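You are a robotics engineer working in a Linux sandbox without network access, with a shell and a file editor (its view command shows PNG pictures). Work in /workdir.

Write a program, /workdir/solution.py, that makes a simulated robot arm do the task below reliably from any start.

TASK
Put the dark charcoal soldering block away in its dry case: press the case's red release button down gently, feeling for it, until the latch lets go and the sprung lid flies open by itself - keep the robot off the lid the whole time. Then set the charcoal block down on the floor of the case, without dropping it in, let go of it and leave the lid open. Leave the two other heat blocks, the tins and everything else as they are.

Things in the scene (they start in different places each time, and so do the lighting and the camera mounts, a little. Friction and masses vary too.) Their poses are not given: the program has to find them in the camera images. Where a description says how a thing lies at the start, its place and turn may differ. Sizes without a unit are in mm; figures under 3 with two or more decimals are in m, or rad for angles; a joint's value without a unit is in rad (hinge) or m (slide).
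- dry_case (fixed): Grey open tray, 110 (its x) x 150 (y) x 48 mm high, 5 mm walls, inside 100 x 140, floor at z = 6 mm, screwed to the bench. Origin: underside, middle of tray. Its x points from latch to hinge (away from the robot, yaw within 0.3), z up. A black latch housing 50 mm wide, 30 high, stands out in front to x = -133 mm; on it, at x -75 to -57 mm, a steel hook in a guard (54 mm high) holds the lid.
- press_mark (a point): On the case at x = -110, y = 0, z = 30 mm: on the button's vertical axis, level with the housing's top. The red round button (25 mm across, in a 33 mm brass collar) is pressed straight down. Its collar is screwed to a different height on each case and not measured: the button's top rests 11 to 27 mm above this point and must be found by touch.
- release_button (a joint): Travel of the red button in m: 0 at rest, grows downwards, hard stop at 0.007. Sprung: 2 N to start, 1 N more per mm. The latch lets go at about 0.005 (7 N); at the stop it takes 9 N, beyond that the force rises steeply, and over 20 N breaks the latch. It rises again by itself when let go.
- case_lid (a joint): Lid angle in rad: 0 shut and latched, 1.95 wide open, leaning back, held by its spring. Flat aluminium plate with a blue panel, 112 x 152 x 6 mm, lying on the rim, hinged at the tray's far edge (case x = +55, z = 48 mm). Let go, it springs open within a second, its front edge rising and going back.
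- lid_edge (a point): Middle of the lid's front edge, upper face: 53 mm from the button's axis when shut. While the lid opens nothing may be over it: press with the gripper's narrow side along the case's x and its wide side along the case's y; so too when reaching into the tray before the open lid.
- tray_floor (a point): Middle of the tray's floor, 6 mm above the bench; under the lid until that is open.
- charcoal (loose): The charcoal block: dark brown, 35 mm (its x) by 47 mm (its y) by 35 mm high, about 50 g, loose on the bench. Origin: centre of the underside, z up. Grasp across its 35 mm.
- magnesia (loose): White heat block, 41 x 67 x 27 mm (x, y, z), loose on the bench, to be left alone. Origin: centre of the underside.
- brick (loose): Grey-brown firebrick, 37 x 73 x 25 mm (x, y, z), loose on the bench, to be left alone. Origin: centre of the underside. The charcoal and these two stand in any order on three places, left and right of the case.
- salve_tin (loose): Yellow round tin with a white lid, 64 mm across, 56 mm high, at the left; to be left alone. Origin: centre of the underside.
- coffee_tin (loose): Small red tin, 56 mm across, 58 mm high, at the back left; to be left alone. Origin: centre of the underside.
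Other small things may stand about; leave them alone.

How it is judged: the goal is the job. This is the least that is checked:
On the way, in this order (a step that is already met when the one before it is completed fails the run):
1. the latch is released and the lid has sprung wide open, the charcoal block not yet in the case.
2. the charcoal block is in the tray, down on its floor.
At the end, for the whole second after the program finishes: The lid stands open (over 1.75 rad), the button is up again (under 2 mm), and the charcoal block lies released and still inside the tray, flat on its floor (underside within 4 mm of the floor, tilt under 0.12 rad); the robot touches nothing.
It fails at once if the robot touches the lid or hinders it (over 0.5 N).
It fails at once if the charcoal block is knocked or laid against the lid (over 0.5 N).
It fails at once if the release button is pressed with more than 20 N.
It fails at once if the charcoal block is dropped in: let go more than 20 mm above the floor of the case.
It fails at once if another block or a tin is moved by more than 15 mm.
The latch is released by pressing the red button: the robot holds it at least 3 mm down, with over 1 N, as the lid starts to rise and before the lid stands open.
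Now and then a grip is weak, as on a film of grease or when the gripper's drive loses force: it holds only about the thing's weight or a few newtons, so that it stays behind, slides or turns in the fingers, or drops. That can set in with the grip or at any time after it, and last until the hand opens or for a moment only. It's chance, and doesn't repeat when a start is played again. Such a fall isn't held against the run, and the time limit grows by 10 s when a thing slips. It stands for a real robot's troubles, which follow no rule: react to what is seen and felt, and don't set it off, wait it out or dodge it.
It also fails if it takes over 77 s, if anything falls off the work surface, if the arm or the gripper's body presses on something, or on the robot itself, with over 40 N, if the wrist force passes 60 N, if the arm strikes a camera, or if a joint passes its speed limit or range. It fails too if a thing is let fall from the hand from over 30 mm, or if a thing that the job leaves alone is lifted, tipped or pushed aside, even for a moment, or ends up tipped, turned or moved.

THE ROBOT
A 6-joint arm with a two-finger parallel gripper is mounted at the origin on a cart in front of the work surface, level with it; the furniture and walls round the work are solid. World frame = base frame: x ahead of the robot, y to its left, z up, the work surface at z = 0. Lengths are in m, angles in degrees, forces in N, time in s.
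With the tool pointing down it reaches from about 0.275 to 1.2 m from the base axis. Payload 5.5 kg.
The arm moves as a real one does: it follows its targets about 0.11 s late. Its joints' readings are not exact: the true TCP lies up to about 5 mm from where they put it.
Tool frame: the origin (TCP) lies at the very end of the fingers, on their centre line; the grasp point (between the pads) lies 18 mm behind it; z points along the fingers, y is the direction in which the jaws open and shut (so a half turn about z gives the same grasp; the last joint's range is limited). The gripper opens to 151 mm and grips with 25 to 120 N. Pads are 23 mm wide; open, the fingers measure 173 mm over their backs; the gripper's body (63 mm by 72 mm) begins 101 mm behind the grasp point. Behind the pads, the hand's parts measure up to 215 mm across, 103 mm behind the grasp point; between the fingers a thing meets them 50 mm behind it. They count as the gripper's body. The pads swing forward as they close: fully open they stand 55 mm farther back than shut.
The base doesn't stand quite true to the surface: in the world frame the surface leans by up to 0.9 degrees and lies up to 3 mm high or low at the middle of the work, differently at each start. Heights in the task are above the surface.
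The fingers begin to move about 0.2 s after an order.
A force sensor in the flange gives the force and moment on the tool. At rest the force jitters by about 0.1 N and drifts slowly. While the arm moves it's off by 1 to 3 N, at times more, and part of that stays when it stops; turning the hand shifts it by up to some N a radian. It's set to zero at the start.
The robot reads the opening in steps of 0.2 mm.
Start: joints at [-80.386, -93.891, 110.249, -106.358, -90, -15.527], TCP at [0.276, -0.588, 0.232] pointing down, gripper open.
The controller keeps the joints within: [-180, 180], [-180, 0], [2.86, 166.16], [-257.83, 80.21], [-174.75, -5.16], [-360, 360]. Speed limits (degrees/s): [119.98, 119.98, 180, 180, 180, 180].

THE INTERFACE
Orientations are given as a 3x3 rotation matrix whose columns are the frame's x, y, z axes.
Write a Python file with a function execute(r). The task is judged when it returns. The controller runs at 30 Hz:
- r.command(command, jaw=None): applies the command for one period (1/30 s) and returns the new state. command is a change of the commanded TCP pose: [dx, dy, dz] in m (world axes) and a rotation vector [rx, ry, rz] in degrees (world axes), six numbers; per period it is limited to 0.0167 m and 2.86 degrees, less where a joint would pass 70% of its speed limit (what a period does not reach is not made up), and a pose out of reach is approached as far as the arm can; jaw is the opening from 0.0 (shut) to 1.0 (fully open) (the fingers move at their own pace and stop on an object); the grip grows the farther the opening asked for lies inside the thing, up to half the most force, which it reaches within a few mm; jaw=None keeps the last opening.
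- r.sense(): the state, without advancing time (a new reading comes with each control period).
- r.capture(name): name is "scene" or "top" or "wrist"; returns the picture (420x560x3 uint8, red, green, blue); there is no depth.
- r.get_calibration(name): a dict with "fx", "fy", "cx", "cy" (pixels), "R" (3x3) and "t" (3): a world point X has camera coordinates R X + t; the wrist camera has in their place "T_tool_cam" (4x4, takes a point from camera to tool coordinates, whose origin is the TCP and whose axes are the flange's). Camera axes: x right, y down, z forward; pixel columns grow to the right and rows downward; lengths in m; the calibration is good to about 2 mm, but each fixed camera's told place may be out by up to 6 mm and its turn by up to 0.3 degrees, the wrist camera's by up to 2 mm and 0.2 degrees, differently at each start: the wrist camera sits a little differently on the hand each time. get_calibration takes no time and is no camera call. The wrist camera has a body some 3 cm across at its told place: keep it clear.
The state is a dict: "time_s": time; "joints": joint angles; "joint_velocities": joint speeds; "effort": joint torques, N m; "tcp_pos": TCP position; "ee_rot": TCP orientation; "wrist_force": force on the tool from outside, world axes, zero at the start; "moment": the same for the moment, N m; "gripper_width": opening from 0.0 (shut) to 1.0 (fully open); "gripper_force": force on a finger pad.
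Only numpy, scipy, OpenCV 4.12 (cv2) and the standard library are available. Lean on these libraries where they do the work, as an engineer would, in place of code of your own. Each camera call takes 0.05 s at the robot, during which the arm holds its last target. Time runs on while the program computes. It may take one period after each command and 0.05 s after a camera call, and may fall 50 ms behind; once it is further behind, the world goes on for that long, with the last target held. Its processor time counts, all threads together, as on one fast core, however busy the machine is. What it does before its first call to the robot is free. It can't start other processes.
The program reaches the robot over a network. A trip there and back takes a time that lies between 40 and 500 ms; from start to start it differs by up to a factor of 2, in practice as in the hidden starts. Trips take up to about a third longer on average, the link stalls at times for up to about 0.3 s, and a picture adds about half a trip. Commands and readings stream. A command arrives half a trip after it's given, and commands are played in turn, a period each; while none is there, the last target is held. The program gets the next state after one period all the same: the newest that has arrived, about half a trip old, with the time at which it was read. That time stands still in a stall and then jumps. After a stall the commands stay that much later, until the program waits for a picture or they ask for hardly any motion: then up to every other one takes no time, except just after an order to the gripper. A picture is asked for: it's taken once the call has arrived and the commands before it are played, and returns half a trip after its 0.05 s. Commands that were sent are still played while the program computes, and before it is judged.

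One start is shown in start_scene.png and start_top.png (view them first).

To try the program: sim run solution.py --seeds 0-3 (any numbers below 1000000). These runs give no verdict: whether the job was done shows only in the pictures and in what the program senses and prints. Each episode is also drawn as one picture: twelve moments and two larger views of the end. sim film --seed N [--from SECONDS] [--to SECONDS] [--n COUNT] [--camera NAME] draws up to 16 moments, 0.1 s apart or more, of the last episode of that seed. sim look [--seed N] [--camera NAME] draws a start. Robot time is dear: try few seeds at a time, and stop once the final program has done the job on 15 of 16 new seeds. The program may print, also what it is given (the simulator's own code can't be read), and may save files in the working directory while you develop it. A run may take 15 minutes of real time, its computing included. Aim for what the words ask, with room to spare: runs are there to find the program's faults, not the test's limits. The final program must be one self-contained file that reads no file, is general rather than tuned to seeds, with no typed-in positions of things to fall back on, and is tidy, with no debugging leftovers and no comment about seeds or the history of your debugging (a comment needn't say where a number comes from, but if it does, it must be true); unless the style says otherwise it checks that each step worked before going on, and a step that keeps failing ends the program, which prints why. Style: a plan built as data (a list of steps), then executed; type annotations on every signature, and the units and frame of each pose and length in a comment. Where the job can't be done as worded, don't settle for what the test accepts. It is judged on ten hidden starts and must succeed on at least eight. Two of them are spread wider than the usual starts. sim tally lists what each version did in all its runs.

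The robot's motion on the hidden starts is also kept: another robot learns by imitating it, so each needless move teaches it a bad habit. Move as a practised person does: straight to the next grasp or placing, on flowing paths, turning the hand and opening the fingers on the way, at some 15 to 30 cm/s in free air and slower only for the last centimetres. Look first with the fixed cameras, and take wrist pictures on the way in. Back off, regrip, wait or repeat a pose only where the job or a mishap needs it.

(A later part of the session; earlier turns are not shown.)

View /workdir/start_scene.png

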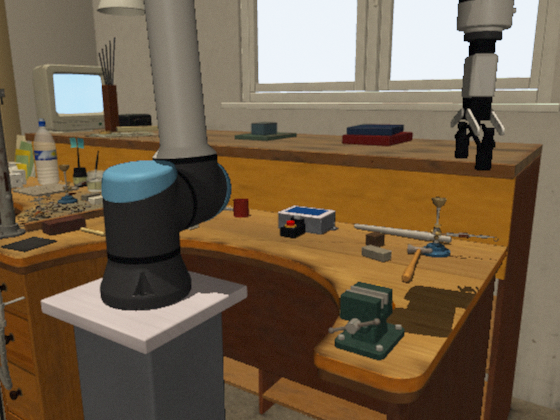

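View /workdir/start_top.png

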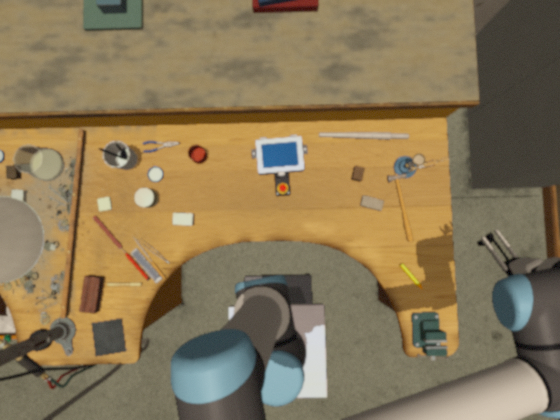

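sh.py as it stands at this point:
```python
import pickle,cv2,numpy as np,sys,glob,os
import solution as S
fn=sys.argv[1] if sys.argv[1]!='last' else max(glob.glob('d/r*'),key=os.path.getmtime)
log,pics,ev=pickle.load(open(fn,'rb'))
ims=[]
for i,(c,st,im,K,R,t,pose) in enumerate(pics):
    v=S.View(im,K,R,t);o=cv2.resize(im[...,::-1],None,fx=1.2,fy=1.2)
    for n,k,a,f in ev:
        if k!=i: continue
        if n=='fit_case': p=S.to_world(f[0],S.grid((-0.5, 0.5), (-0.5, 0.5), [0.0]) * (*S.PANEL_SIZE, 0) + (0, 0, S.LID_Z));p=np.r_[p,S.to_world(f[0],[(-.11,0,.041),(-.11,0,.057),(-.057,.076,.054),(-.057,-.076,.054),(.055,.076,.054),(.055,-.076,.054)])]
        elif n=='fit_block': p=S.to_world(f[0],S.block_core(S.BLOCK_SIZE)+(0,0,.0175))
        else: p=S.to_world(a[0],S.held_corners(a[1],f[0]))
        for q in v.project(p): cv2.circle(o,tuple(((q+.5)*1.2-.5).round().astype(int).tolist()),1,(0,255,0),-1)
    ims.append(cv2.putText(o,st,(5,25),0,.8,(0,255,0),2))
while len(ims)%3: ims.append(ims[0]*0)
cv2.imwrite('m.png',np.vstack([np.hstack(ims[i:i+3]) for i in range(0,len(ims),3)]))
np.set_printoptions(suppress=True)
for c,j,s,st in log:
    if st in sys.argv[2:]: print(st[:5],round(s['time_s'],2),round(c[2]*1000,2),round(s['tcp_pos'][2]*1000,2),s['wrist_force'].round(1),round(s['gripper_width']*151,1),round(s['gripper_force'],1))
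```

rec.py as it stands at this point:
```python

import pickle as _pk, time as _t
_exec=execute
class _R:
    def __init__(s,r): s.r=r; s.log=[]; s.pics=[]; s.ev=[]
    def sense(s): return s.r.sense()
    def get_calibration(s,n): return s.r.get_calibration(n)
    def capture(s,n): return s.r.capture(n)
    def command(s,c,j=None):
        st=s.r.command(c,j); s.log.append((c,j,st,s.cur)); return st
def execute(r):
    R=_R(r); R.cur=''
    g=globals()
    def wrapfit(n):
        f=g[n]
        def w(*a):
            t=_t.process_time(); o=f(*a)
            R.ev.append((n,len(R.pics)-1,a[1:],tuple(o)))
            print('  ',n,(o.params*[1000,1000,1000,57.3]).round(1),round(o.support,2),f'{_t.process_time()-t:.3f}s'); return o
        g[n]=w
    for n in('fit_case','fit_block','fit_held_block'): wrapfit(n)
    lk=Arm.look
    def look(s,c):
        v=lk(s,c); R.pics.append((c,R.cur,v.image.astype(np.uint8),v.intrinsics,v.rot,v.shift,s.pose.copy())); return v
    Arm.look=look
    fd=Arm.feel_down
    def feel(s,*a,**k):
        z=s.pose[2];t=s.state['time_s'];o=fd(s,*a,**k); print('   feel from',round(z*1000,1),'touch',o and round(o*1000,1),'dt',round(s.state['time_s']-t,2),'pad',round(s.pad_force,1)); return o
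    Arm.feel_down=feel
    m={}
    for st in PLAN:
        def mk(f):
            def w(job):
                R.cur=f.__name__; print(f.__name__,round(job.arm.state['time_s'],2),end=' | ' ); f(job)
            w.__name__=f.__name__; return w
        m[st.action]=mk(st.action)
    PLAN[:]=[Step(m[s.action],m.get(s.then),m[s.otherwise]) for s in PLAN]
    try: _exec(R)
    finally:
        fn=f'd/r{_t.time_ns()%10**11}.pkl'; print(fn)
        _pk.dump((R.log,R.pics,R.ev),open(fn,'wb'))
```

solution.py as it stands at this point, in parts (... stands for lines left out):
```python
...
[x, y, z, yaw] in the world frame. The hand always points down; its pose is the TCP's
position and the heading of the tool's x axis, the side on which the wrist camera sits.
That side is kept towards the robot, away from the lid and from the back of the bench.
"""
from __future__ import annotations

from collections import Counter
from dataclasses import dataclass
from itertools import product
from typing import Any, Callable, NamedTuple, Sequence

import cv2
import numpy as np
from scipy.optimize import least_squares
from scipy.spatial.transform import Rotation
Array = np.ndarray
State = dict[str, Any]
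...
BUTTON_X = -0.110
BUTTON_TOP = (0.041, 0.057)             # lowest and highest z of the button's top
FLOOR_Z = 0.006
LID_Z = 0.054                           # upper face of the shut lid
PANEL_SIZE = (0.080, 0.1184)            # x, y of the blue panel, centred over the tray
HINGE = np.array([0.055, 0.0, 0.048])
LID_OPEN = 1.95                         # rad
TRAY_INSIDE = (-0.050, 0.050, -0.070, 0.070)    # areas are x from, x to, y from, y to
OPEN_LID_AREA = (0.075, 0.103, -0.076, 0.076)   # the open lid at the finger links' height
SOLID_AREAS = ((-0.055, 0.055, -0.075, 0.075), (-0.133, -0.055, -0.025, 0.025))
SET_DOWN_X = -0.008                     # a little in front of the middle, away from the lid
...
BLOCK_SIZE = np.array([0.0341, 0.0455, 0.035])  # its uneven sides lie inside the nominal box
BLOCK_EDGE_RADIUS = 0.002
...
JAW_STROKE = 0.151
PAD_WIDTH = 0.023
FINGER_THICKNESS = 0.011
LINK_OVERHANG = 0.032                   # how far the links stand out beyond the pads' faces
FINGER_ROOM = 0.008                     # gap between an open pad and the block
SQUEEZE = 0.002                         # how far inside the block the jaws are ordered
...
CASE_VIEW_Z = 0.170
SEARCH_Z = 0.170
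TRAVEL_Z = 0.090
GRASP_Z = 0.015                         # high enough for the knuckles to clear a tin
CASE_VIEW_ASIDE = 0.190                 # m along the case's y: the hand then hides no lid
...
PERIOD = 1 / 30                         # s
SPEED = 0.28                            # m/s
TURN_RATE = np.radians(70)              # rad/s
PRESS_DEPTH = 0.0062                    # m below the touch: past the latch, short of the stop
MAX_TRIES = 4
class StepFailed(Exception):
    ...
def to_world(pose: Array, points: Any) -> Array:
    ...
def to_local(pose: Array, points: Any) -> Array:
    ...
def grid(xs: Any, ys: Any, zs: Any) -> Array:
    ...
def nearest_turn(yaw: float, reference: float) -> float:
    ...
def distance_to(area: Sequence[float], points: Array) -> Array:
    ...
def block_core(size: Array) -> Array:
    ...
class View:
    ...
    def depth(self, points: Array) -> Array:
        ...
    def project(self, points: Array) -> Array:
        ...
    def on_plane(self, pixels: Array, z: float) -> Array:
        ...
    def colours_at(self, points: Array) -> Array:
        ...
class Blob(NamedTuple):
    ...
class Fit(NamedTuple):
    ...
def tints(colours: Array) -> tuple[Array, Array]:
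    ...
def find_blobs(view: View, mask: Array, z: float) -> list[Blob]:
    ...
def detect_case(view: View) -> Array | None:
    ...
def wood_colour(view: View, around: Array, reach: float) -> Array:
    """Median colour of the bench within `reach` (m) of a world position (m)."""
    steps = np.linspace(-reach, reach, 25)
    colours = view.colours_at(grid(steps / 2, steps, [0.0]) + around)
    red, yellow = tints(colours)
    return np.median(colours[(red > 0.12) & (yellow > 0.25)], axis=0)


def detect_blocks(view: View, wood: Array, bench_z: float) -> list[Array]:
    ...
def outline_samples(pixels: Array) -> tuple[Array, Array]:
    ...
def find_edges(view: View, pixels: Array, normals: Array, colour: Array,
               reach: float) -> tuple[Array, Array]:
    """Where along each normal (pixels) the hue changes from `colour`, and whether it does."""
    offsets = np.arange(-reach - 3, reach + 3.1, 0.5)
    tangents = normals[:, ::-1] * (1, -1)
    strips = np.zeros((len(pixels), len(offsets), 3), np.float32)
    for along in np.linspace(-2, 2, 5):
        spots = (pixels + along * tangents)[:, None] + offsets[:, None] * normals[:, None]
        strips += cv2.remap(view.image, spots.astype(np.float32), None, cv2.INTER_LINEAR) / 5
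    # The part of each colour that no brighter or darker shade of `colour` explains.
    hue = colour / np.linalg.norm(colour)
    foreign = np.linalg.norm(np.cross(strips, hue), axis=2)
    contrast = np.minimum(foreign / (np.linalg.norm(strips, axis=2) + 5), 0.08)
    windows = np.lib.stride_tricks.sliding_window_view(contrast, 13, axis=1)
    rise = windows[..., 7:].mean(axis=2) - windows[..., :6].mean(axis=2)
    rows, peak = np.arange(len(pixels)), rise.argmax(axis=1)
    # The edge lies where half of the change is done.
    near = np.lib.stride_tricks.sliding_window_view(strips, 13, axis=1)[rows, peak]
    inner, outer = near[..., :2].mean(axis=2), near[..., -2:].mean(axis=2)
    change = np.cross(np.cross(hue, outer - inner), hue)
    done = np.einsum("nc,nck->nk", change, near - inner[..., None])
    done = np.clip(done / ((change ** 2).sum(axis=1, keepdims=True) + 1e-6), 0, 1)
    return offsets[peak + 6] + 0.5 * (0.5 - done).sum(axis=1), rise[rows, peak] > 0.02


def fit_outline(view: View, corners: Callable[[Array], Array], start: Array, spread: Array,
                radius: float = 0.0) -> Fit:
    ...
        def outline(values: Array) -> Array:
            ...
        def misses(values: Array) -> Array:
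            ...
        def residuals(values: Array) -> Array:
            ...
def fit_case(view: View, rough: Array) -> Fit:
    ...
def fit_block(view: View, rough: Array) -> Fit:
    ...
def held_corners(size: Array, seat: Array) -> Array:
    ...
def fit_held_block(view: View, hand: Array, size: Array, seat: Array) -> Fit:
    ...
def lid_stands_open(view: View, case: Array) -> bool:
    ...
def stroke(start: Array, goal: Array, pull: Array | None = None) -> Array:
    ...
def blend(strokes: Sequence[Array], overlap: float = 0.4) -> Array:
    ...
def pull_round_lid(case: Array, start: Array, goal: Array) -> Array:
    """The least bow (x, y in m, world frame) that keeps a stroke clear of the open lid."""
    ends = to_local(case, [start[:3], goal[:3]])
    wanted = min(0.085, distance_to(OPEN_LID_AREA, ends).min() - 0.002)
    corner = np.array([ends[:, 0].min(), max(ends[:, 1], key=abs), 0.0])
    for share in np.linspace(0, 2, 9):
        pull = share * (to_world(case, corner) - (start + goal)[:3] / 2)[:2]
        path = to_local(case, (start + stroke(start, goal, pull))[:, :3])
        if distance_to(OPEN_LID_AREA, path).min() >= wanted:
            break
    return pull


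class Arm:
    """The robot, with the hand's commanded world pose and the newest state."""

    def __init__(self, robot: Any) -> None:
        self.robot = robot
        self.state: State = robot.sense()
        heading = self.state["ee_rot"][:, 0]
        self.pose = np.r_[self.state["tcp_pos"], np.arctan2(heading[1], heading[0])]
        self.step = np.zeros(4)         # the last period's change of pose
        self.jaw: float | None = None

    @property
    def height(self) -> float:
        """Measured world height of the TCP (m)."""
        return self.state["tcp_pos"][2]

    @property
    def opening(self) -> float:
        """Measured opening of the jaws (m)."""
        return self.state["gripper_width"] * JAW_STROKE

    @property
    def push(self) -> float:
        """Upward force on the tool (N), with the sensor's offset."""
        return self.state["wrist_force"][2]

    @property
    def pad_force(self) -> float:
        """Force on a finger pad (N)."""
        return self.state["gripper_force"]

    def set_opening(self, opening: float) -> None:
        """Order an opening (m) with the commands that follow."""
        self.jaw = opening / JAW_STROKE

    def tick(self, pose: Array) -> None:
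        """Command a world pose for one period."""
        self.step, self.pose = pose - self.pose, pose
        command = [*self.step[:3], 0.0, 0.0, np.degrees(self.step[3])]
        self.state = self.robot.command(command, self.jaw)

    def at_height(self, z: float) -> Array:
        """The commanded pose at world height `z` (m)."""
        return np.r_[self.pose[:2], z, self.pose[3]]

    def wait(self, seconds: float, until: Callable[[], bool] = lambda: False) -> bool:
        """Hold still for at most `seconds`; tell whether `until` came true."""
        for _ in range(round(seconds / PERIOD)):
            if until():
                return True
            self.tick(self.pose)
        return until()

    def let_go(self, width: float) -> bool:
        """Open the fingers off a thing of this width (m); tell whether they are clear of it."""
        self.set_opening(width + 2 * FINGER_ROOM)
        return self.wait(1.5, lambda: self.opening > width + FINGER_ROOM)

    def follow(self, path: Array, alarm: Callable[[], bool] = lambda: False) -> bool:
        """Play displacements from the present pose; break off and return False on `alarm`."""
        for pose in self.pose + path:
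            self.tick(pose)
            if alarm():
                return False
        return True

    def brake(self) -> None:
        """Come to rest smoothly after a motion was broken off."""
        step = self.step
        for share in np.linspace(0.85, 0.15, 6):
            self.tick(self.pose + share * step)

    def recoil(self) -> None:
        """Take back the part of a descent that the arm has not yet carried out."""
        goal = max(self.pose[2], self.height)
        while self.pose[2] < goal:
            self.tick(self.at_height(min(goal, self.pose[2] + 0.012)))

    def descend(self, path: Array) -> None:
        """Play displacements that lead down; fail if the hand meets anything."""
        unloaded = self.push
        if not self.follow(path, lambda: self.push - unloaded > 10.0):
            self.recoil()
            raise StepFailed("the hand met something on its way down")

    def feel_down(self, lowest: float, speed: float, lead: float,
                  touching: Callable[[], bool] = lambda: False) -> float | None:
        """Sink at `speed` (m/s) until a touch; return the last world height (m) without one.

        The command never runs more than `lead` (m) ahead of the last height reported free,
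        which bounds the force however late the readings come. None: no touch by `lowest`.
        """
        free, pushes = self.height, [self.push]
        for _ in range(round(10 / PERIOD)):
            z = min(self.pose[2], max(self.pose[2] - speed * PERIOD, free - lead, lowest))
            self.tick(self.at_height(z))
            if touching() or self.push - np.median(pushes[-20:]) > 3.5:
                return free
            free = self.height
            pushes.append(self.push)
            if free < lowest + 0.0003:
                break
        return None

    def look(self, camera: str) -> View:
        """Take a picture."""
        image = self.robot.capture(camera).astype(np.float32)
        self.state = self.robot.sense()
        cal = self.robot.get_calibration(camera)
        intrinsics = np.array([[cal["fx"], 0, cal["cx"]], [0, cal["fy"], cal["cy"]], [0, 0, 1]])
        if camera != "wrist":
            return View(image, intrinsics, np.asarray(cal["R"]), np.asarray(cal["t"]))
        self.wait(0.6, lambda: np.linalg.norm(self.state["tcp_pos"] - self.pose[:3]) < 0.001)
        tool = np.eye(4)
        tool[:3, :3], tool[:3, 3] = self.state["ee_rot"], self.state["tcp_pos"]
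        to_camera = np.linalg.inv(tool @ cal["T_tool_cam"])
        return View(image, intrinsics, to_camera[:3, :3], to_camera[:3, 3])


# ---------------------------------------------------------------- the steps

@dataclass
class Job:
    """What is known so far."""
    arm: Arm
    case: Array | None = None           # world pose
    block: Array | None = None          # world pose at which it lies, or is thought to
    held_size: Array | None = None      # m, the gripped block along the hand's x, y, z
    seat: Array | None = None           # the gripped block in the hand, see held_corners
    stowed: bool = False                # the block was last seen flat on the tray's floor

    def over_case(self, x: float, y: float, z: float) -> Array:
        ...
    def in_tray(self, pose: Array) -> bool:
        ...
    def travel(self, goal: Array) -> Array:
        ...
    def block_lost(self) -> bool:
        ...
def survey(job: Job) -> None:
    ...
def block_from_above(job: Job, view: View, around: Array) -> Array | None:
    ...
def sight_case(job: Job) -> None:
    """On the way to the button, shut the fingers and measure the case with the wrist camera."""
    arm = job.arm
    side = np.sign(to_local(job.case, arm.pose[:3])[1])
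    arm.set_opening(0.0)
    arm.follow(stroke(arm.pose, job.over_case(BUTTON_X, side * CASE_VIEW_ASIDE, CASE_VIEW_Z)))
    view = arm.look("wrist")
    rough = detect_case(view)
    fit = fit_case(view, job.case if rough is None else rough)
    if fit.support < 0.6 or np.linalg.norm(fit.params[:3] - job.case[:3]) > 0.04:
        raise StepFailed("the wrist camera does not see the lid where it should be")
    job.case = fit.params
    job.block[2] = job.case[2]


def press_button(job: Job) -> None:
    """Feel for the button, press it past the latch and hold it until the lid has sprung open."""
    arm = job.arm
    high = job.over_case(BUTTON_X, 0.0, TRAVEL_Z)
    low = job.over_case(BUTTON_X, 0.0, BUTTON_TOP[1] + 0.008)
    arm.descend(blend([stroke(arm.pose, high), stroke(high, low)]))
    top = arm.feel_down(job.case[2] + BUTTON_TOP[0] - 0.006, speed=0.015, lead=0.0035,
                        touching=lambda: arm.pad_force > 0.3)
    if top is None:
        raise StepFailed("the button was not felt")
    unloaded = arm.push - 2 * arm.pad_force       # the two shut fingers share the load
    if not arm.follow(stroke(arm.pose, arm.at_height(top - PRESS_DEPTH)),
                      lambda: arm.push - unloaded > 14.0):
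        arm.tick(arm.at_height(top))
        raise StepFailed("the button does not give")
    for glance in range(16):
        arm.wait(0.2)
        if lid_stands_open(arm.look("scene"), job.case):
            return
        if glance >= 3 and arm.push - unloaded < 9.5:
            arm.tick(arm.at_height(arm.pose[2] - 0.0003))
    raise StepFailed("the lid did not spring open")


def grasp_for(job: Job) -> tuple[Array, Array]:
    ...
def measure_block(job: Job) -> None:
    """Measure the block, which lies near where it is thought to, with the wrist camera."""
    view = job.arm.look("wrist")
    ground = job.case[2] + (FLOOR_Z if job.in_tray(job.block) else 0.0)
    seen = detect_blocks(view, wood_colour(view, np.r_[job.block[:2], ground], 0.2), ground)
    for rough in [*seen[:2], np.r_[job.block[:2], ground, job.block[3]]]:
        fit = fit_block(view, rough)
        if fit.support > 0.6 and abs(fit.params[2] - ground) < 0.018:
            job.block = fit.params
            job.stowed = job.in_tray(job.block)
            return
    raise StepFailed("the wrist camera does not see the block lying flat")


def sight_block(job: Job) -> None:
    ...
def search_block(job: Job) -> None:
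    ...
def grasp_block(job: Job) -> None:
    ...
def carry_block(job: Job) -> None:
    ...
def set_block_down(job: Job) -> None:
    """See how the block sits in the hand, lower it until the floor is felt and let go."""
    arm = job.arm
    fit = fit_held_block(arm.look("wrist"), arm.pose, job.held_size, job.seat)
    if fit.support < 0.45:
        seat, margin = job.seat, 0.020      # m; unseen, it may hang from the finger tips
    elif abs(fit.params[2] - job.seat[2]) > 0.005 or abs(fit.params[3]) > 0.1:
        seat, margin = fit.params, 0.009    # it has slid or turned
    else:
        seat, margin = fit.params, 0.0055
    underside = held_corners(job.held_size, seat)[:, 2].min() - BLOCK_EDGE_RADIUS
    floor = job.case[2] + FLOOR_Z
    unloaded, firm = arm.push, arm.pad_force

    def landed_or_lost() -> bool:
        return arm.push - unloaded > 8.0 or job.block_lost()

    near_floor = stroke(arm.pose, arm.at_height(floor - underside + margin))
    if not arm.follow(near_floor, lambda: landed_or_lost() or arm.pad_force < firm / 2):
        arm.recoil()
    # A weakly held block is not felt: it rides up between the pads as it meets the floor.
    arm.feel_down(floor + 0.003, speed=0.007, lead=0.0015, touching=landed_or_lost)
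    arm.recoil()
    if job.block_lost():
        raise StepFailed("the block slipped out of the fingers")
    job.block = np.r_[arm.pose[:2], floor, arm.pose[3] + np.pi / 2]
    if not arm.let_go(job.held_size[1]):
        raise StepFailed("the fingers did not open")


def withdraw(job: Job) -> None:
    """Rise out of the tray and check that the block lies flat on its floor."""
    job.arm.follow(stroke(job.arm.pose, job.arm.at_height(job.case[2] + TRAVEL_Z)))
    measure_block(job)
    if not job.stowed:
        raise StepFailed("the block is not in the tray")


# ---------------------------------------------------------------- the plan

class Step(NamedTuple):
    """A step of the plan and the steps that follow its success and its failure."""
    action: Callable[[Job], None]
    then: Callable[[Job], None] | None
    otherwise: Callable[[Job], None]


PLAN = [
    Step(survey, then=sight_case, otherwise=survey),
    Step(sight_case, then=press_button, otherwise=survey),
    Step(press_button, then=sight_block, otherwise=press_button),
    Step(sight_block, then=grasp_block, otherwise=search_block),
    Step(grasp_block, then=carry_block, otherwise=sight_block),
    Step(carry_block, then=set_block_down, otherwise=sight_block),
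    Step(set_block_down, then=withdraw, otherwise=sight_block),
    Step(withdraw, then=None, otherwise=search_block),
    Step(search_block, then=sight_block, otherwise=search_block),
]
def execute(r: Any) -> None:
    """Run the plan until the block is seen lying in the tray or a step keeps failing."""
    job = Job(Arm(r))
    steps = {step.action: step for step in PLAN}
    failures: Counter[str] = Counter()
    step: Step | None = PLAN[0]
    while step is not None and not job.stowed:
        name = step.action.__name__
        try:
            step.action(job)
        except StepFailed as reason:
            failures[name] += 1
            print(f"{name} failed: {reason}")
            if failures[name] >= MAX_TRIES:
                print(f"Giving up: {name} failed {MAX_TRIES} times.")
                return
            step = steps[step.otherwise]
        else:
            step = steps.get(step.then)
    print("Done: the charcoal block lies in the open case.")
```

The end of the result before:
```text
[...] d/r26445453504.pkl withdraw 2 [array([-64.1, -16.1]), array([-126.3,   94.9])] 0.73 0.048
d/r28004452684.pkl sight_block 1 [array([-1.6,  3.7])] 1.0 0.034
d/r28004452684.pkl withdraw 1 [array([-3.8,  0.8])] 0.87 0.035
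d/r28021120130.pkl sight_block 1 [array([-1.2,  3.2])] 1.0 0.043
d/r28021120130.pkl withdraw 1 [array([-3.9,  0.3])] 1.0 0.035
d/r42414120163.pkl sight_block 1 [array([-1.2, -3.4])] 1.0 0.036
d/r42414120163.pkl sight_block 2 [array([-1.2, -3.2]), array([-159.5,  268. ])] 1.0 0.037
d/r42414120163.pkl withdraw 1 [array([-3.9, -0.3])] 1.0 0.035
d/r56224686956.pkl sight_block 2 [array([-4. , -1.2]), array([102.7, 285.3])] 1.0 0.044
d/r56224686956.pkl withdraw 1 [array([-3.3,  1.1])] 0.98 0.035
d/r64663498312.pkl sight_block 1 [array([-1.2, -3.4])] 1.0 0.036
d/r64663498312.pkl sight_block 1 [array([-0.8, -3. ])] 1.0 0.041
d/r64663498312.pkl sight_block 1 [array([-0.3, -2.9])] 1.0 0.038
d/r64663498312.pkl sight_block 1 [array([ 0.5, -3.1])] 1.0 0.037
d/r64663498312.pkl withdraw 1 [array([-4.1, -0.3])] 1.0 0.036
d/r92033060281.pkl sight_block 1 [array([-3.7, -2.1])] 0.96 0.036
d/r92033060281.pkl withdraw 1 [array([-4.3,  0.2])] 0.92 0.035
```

```bash
cd /workdir; python3 - <<'E'
s=open('solution.py').read()
def rep(a,b):
    global s
    assert s.count(a)==1,a
    s=s.replace(a,b)
rep("(red > 0.12) & (yellow > 0.25)","(red > 0.06) & (yellow > 0.25)")
i=s.index("    seen = detect_blocks");j=s.index("            job.block = fit.params")
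s=s[:i]+'''    guess = np.r_[job.block[:2], ground, job.block[3]]
    wood = wood_colour(view, guess[:3], 0.2)
    seen = detect_blocks(view, wood, ground)[:3]
    near = [pose for pose in seen if np.linalg.norm(pose[:2] - guess[:2]) < 0.04]
    far = [pose for pose in seen if np.linalg.norm(pose[:2] - guess[:2]) >= 0.04]
    for rough in [*near, guess, *far]:
        fit = fit_block(view, rough)
        if fit.support < 0.6 or abs(fit.params[2] - ground) > 0.018:
            continue
        top = to_world(fit.params, grid(*[(-0.01, 0, 0.01)] * 2, [BLOCK_SIZE[2]]))
        if tints(view.colours_at(top).mean(axis=0))[0] > 0.6 * tints(wood)[0]:  # not the brick
'''+s[j:]
open('solution.py','w').write(s)
s=open('rec.py').read()
s=s.replace('''        st=s.r.command(c,j)''','''        if s.cur=='carry_block' and INJ:
            s.n=getattr(s,'n',0)+1
        if INJ and INJ[0]<=getattr(s,'n',0)<INJ[0]+INJ[1] and s.cur=='carry_block': j=INJ[2]/151
        st=s.r.command(c,j)''')
open('rec.py','w').write(s)
E
cat > dev.sh <<'E'
(cat solution.py; echo "INJ=${2:-None}"; cat rec.py) > dev.py; sim run dev.py --seeds $1
E
sh dev.sh 4 '(28,3,37)'; python3 sh.py last; cp m.png m1.png;  sh dev.sh 5 '(42,3,37)'; python3 sh.py last
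```

View /workdir/m1.png

View /workdir/m.png

```text
seed 4: ran (19.03 s, 0.05 s of it while the program computed)
  peaks (forces smoothed over 0.04 s; joint_speed as a share of its limit): {'wrist_N': 10.37, 'joint_speed': 0.54}
  printed:
    survey 0.0 | sight_case 0.1 |    fit_case [535.3  24.8  -2.4 -14.5] 1.0 0.061s
    press_button 2.67 |    feel from 62.6 touch 58.6 dt 0.8 pad 0.9
    sight_block 5.77 |    fit_block [ 615.2 -174.2   -1.   134.1] 1.0 0.032s
    grasp_block 7.77 | carry_block 9.2 | carry_block failed: the block slipped out of the fingers
    sight_block 10.73 |    fit_block [ 520.6 -124.8   -1.1  105.2] 0.96 0.057s
    grasp_block 11.63 | carry_block 13.2 | set_block_down 14.87 |    fit_held_block [ 1.6 -0.7  6.4  2.6] 0.85 0.060s
       feel from 21.0 touch 19.0 dt 0.5 pad 42.7
    withdraw 16.69 |    fit_block [528.   27.6   3.8  76. ] 0.98 0.052s
    Done: the charcoal block lies in the open case.
    d/r58487303575.pkl
seed 4 drawn, picture: /workdir/pics/film_12_4.png
1 run
seed 5: ran (15.82 s, 0.19 s of it while the program computed)
  peaks (forces smoothed over 0.04 s; joint_speed as a share of its limit): {'wrist_N': 9.88, 'joint_speed': 0.52}
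  printed:
    survey 0.0 | sight_case 0.1 |    fit_case [643.2 -60.2  -3.8  -8.1] 1.0 0.058s
    press_button 2.57 |    feel from 61.2 touch 47.8 dt 1.23 pad 0.3
    sight_block 6.21 |    fit_block [ 538.9 -184.6   -1.7    0.9] 0.74 0.281s
    grasp_block 8.34 | carry_block 9.79 | carry_block failed: the block slipped out of the fingers
    sight_block 11.79 |    fit_block [609.8 -84.1  16.1  -7.6] 0.35 0.199s
       fit_block [ 668.2 -106.    -9.1   85.1] 0.49 0.196s
    sight_block failed: the wrist camera does not see the block lying flat
    search_block 12.39 | sight_block 13.5 |    fit_block [ 6.683e+02 -1.104e+02  6.000e-01  1.737e+02] 0.83 0.049s
    Done: the charcoal block lies in the open case.
    d/r20438662873.pkl
seed 5 drawn, picture: /workdir/pics/film_13_5.png
1 run
```

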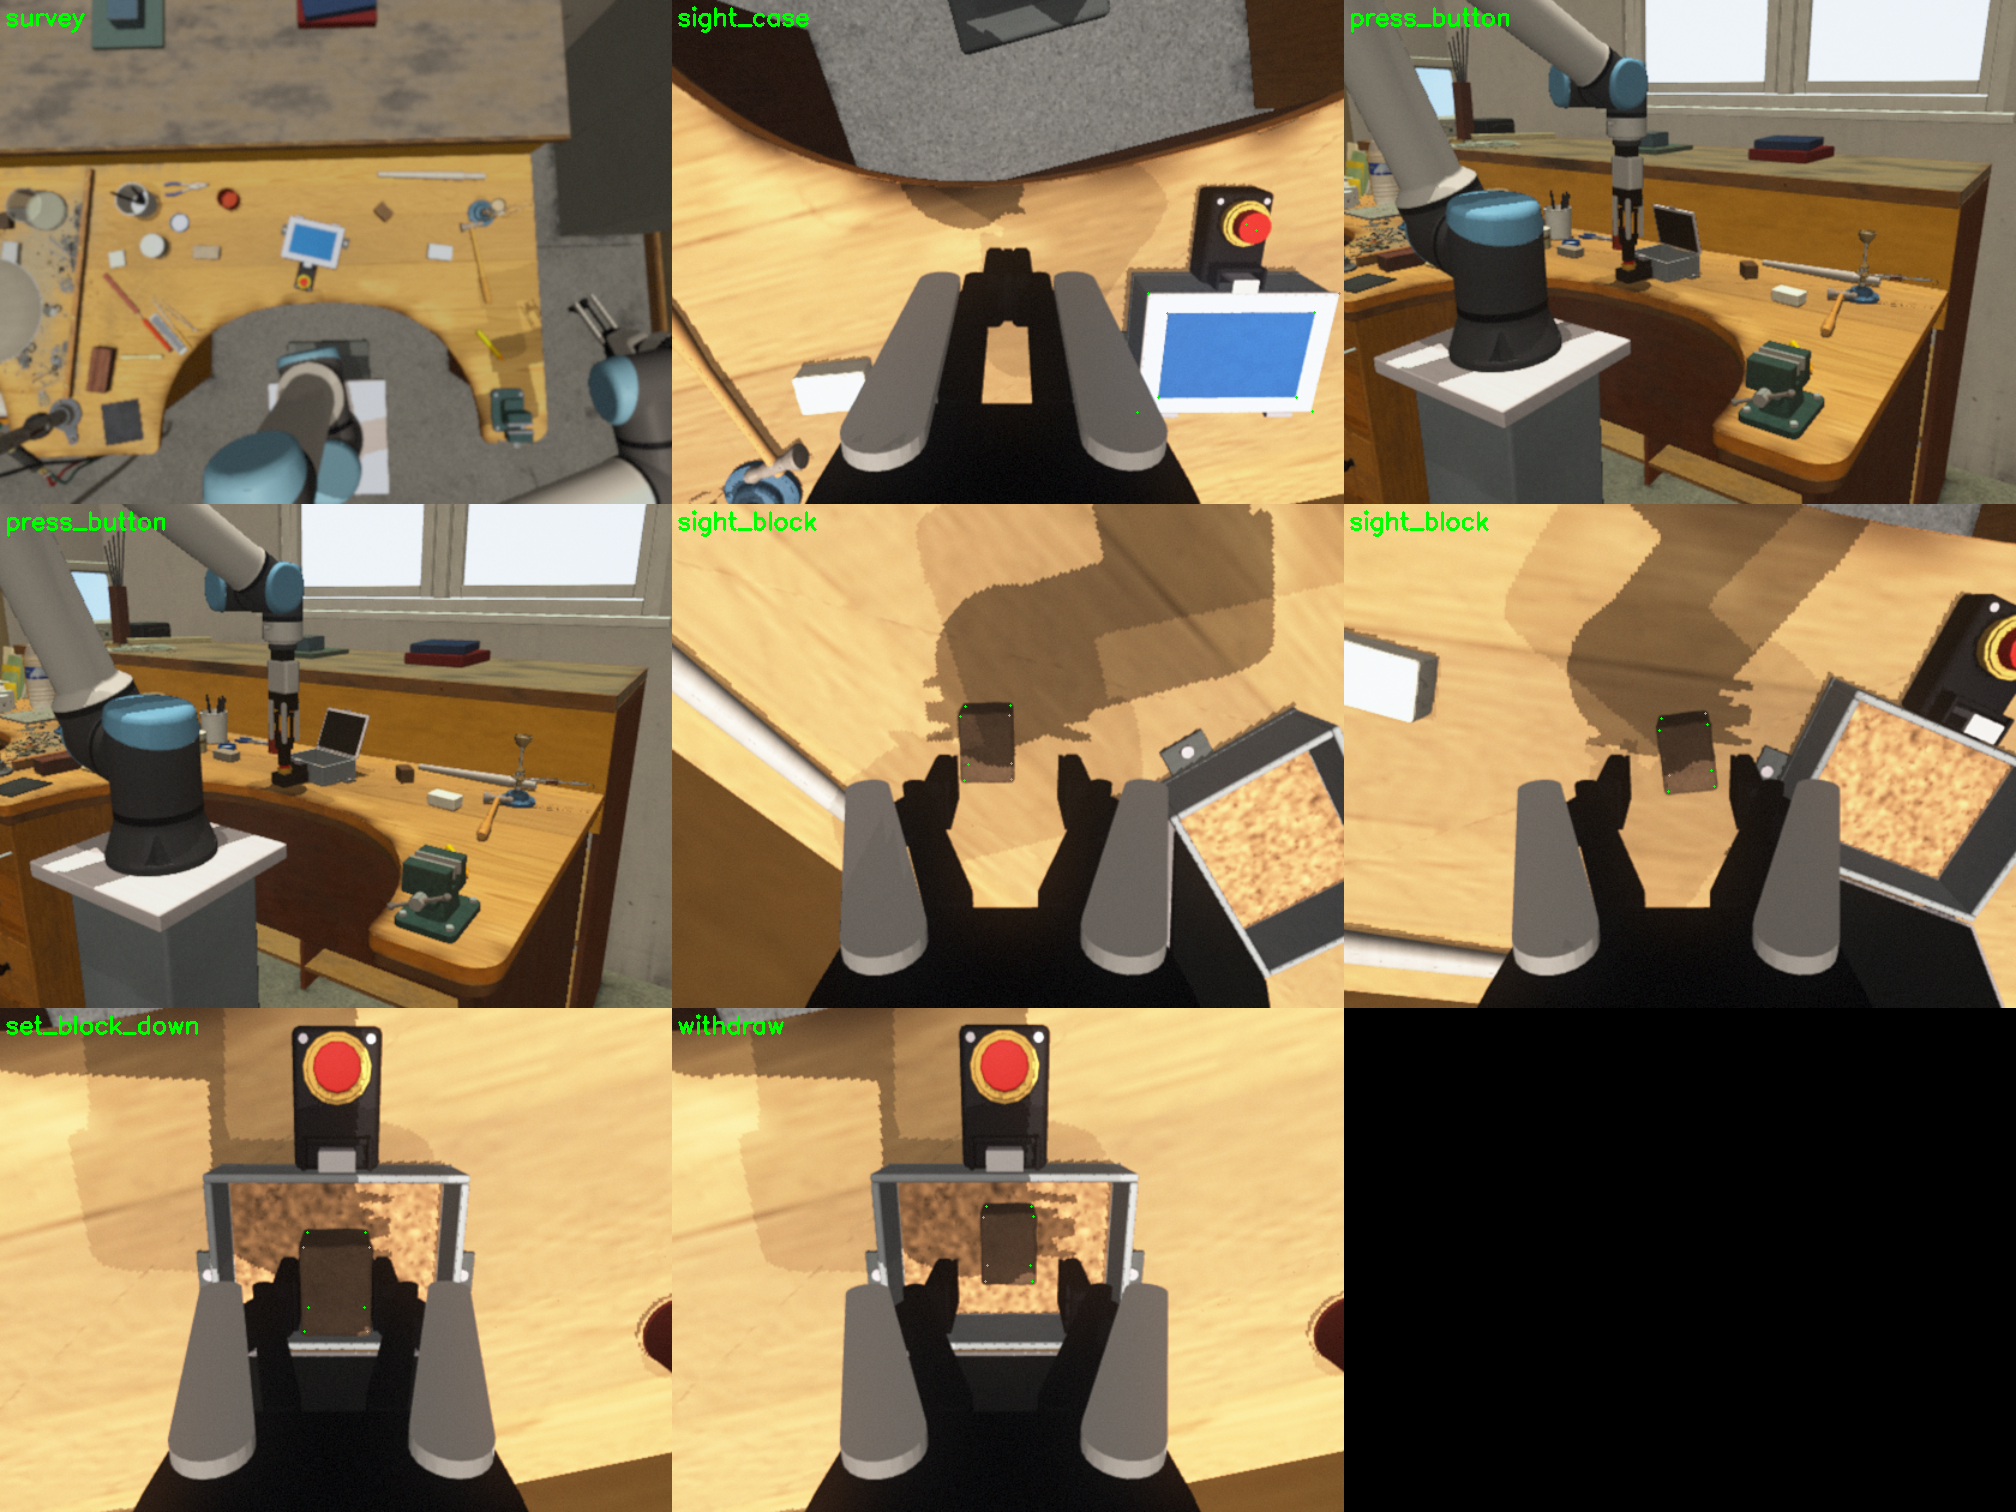

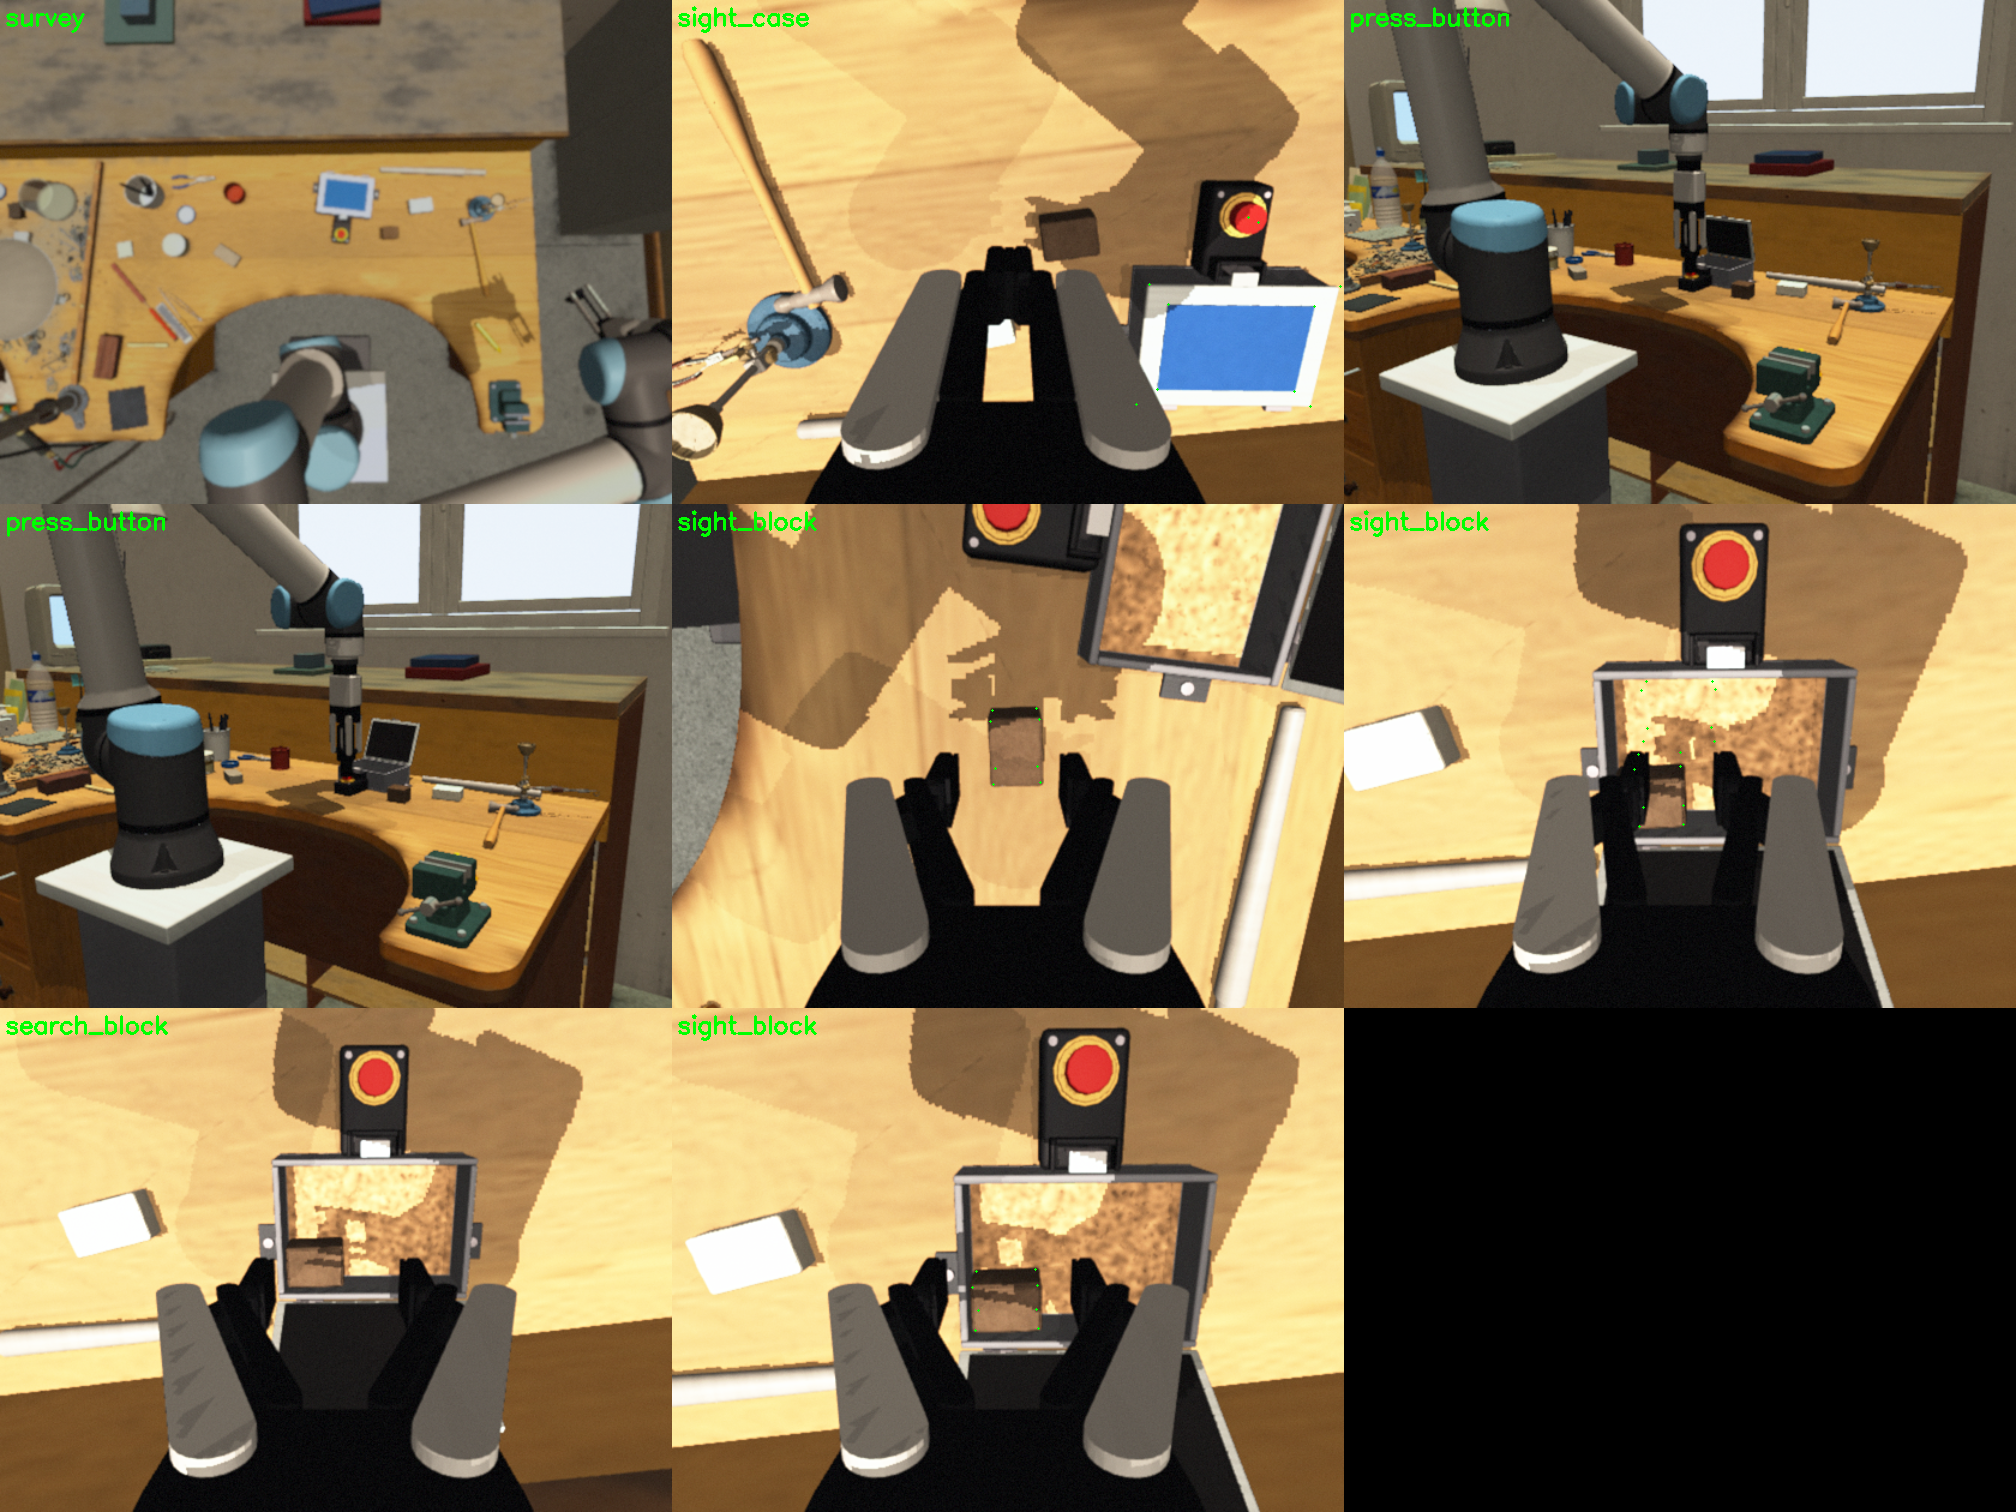

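```bash
cd /workdir; python3 - <<'E'
s=open('solution.py').read()
def rep(a,b):
    global s
    assert s.count(a)==1,a
    s=s.replace(a,b)
rep("BUTTON_TOP[1] + 0.008","BUTTON_TOP[1] + 0.011")
rep('''    windows = np.lib''','''    contrast[strips[..., 0] > 235] = 0.08   # overexposed: its hue is lost, but it is background
    windows = np.lib''')
rep('''    side = np.sign(to_local(job.case, arm.pose[:3])[1])
''','''    side = np.sign(to_local(job.case, arm.pose[:3])[1])
    if job.failures[sight_case]:
        side = -side                        # in other light from the other side
''')
rep('''    job.case = fit.params
    job.block[2] = job.case[2]
''','''    job.block[:3] += fit.params[:3] - job.case[:3]  # the top camera errs alike for both
    job.case = fit.params
''')
i=s.index("    if fit.support < 0.45:");j=s.index("    floor = job.case[2] + FLOOR_Z\n    unloaded")
s=s[:i]+'''    underside, seen = (held_corners(job.held_size, seat)[:, 2].min() - BLOCK_EDGE_RADIUS
                       for seat in (job.seat, fit.params))      # m, relative to the TCP
    if fit.support < 0.45:
        margin = 0.020                      # m; unseen, it may hang from the finger tips
    elif seen < underside - 0.003:
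        underside, margin = seen, 0.007     # it has slid or turned
    else:
        margin = 0.005
'''+s[j:]
rep("    stowed: bool = False                # the block was last seen flat on the tray's floor\n","    stowed: bool = False                # the block was last seen flat on the tray's floor\n    failures: Counter[Callable] = field(default_factory=Counter)    # by step\n")
rep("import dataclass\n","import dataclass, field\n")
rep("then=press_button, otherwise=survey","then=press_button, otherwise=sight_case")
rep("    failures: Counter[str] = Counter()\n","")
rep("            failures[name] += 1","            job.failures[step.action] += 1")
rep("if failures[name] >=","if job.failures[step.action] >=")
open('solution.py','w').write(s)
E
cat > t2.py <<'E'
import pickle,numpy as np,glob,solution as S,time
np.set_printoptions(suppress=True,precision=1)
for fn in sorted(glob.glob('d/r*')):
    log,pics,ev=pickle.load(open(fn,'rb'))
    for n,k,a,f in ev:
        v=S.View(pics[k][2].astype(np.float32),*pics[k][3:6]);g=getattr(S,n)(v,*a)
        if f[1]<.95 or g[1]<.95:print(fn,pics[k][1],n,(f[0]*[1e3,1e3,1e3,57]),round(f[1],2),'->',((g[0]-f[0])*[1e3,1e3,1e3,57]),round(g[1],2))
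E
python3 t2.py
cat > t3.py <<'E'
# geometric clearance of hand+block from the open lid along the planned paths
import pickle,numpy as np,cv2,glob,vis0,solution as S,types
from scipy.spatial.transform import Rotation as Ro
o=pickle.load(open(sorted(glob.glob('d/p0*'))[0],'rb'));cal=o['top_cal']
def box(x,y,z0,z1): return S.grid(np.linspace(-x,x,5),np.linspace(-y,y,9),np.linspace(z0,z1,7))
def hand(w,blk): return np.vstack([box(.012,w/2+.011,0,.05),box(.02,w/2+.034,.045,.15),box(.036,.04,.115,.25)]+([box(.024,.018,-.015,.02)] if blk else []))
def clear(case,P,h):
    m=1
    for p in P[::2]:
        q=Ro.from_euler('y',-1.95).apply(S.to_local(case,S.to_world(p,h))-S.HINGE)
        m=min(m,np.linalg.norm(q-np.clip(q,(-.113,-.076,-.003),(0,.076,.007)),axis=1).min())
    return m
out=[];rng=np.random.default_rng(0)
for f in sorted(glob.glob('tops/*')):
    im=cv2.imread(f)[...,::-1].copy();v0=vis0.View(im,cal);v=S.View(im.astype(np.float32),v0.K,v0.R,v0.t)
    j=S.Job(None,S.detect_case(v));j.block=S.block_from_above(j,v,j.case[:3]);L=S.to_local(j.case,j.block[:3])
    if abs(L[1])>.25: continue
    A=types.SimpleNamespace(pose=j.over_case(-.11,0,.045));A.at_height=lambda z:np.r_[A.pose[:2],z,A.pose[3]];j.arm=A
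    h,size=S.grasp_for(j);P1=A.pose+j.travel(h);g=h.copy();g[2]=.015;P1=np.vstack([P1,h+S.stroke(h,g)]);A.pose=g
    t=j.over_case(S.SET_DOWN_X,0,.09);P2=A.pose+j.travel(t);d=t.copy();d[2]=.02;P3=t+S.stroke(t,d)
    out.append((round(min(clear(j.case,P1,hand(.05,0)),clear(j.case,P2,hand(.035,1))),3),round(clear(j.case,P3,hand(.05,1)),3),f,L.round(3),size[1]))
out.sort(key=lambda o:o[0]);print(len(out));[print(o) for o in out[:6]];print({o[4] for o in out})
E
python3 t3.py
```

```text
d/r20438662873.pkl sight_block fit_block [ 538.9 -184.6   -1.7    0.8] 0.74 -> [ 0.2  0.3  0.8 -1.1] 0.71
d/r20438662873.pkl sight_block fit_block [609.8 -84.1  16.1  -7.5] 0.35 -> [  7.1  -0.3 -13.8 -90. ] 0.13
d/r20438662873.pkl sight_block fit_block [ 668.2 -106.    -9.1   84.7] 0.49 -> [-1.   0.1  2.1  0.1] 0.48
d/r20438662873.pkl sight_block fit_block [ 668.3 -110.4    0.6  172.8] 0.83 -> [ 0.2 -0.  -0.4 -0. ] 0.83
d/r22079534890.pkl set_block_down fit_held_block [ 0.8 -1.5  1.7 -0. ] 0.92 -> [-0.   0.  -0.1 -0.1] 0.92
d/r26445453504.pkl set_block_down fit_held_block [2.  0.8 3.9 0.5] 0.79 -> [-0.1 -0.  -0.4 -0.4] 0.82
d/r26445453504.pkl withdraw fit_block [605.8 143.2   6.6 -75.2] 0.73 -> [-1.1 -0.2  2.7  0.3] 0.75
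d/r28004452684.pkl withdraw fit_block [609.7  75.4   5.   76. ] 0.87 -> [-0.3  0.1  0.6 -0.1] 0.89
d/r58487303575.pkl set_block_down fit_held_block [ 1.6 -0.7  6.4  2.6] 0.85 -> [ 0. -0.  0.  0.] 0.85
d/r92033060281.pkl set_block_down fit_held_block [ 0.  -0.5  4.6  1.2] 0.89 -> [ 0.2 -0.   0.3 -0. ] 0.95
d/r92033060281.pkl withdraw fit_block [550.  -70.3   5.5  93.8] 0.92 -> [-0.4 -0.1  1.7 -0.2] 0.92
129
(np.float64(0.008), np.float64(0.036), 'tops/s188.png', array([ 0.039, -0.141,  0.   ]), np.float64(0.0341))
(np.float64(0.014), np.float64(0.036), 'tops/s299.png', array([0.033, 0.146, 0.   ]), np.float64(0.0341))
(np.float64(0.026), np.float64(0.036), 'tops/s233.png', array([ 0.039, -0.161,  0.   ]), np.float64(0.0341))
(np.float64(0.033), np.float64(0.036), 'tops/s28.png', array([ 0.068, -0.177,  0.   ]), np.float64(0.0341))
(np.float64(0.035), np.float64(0.036), 'tops/s290.png', array([ 0.083, -0.191,  0.   ]), np.float64(0.0341))
(np.float64(0.036), np.float64(0.036), 'tops/s190.png', array([ 0.037, -0.171,  0.   ]), np.float64(0.0341))
{np.float64(0.0341)}
```

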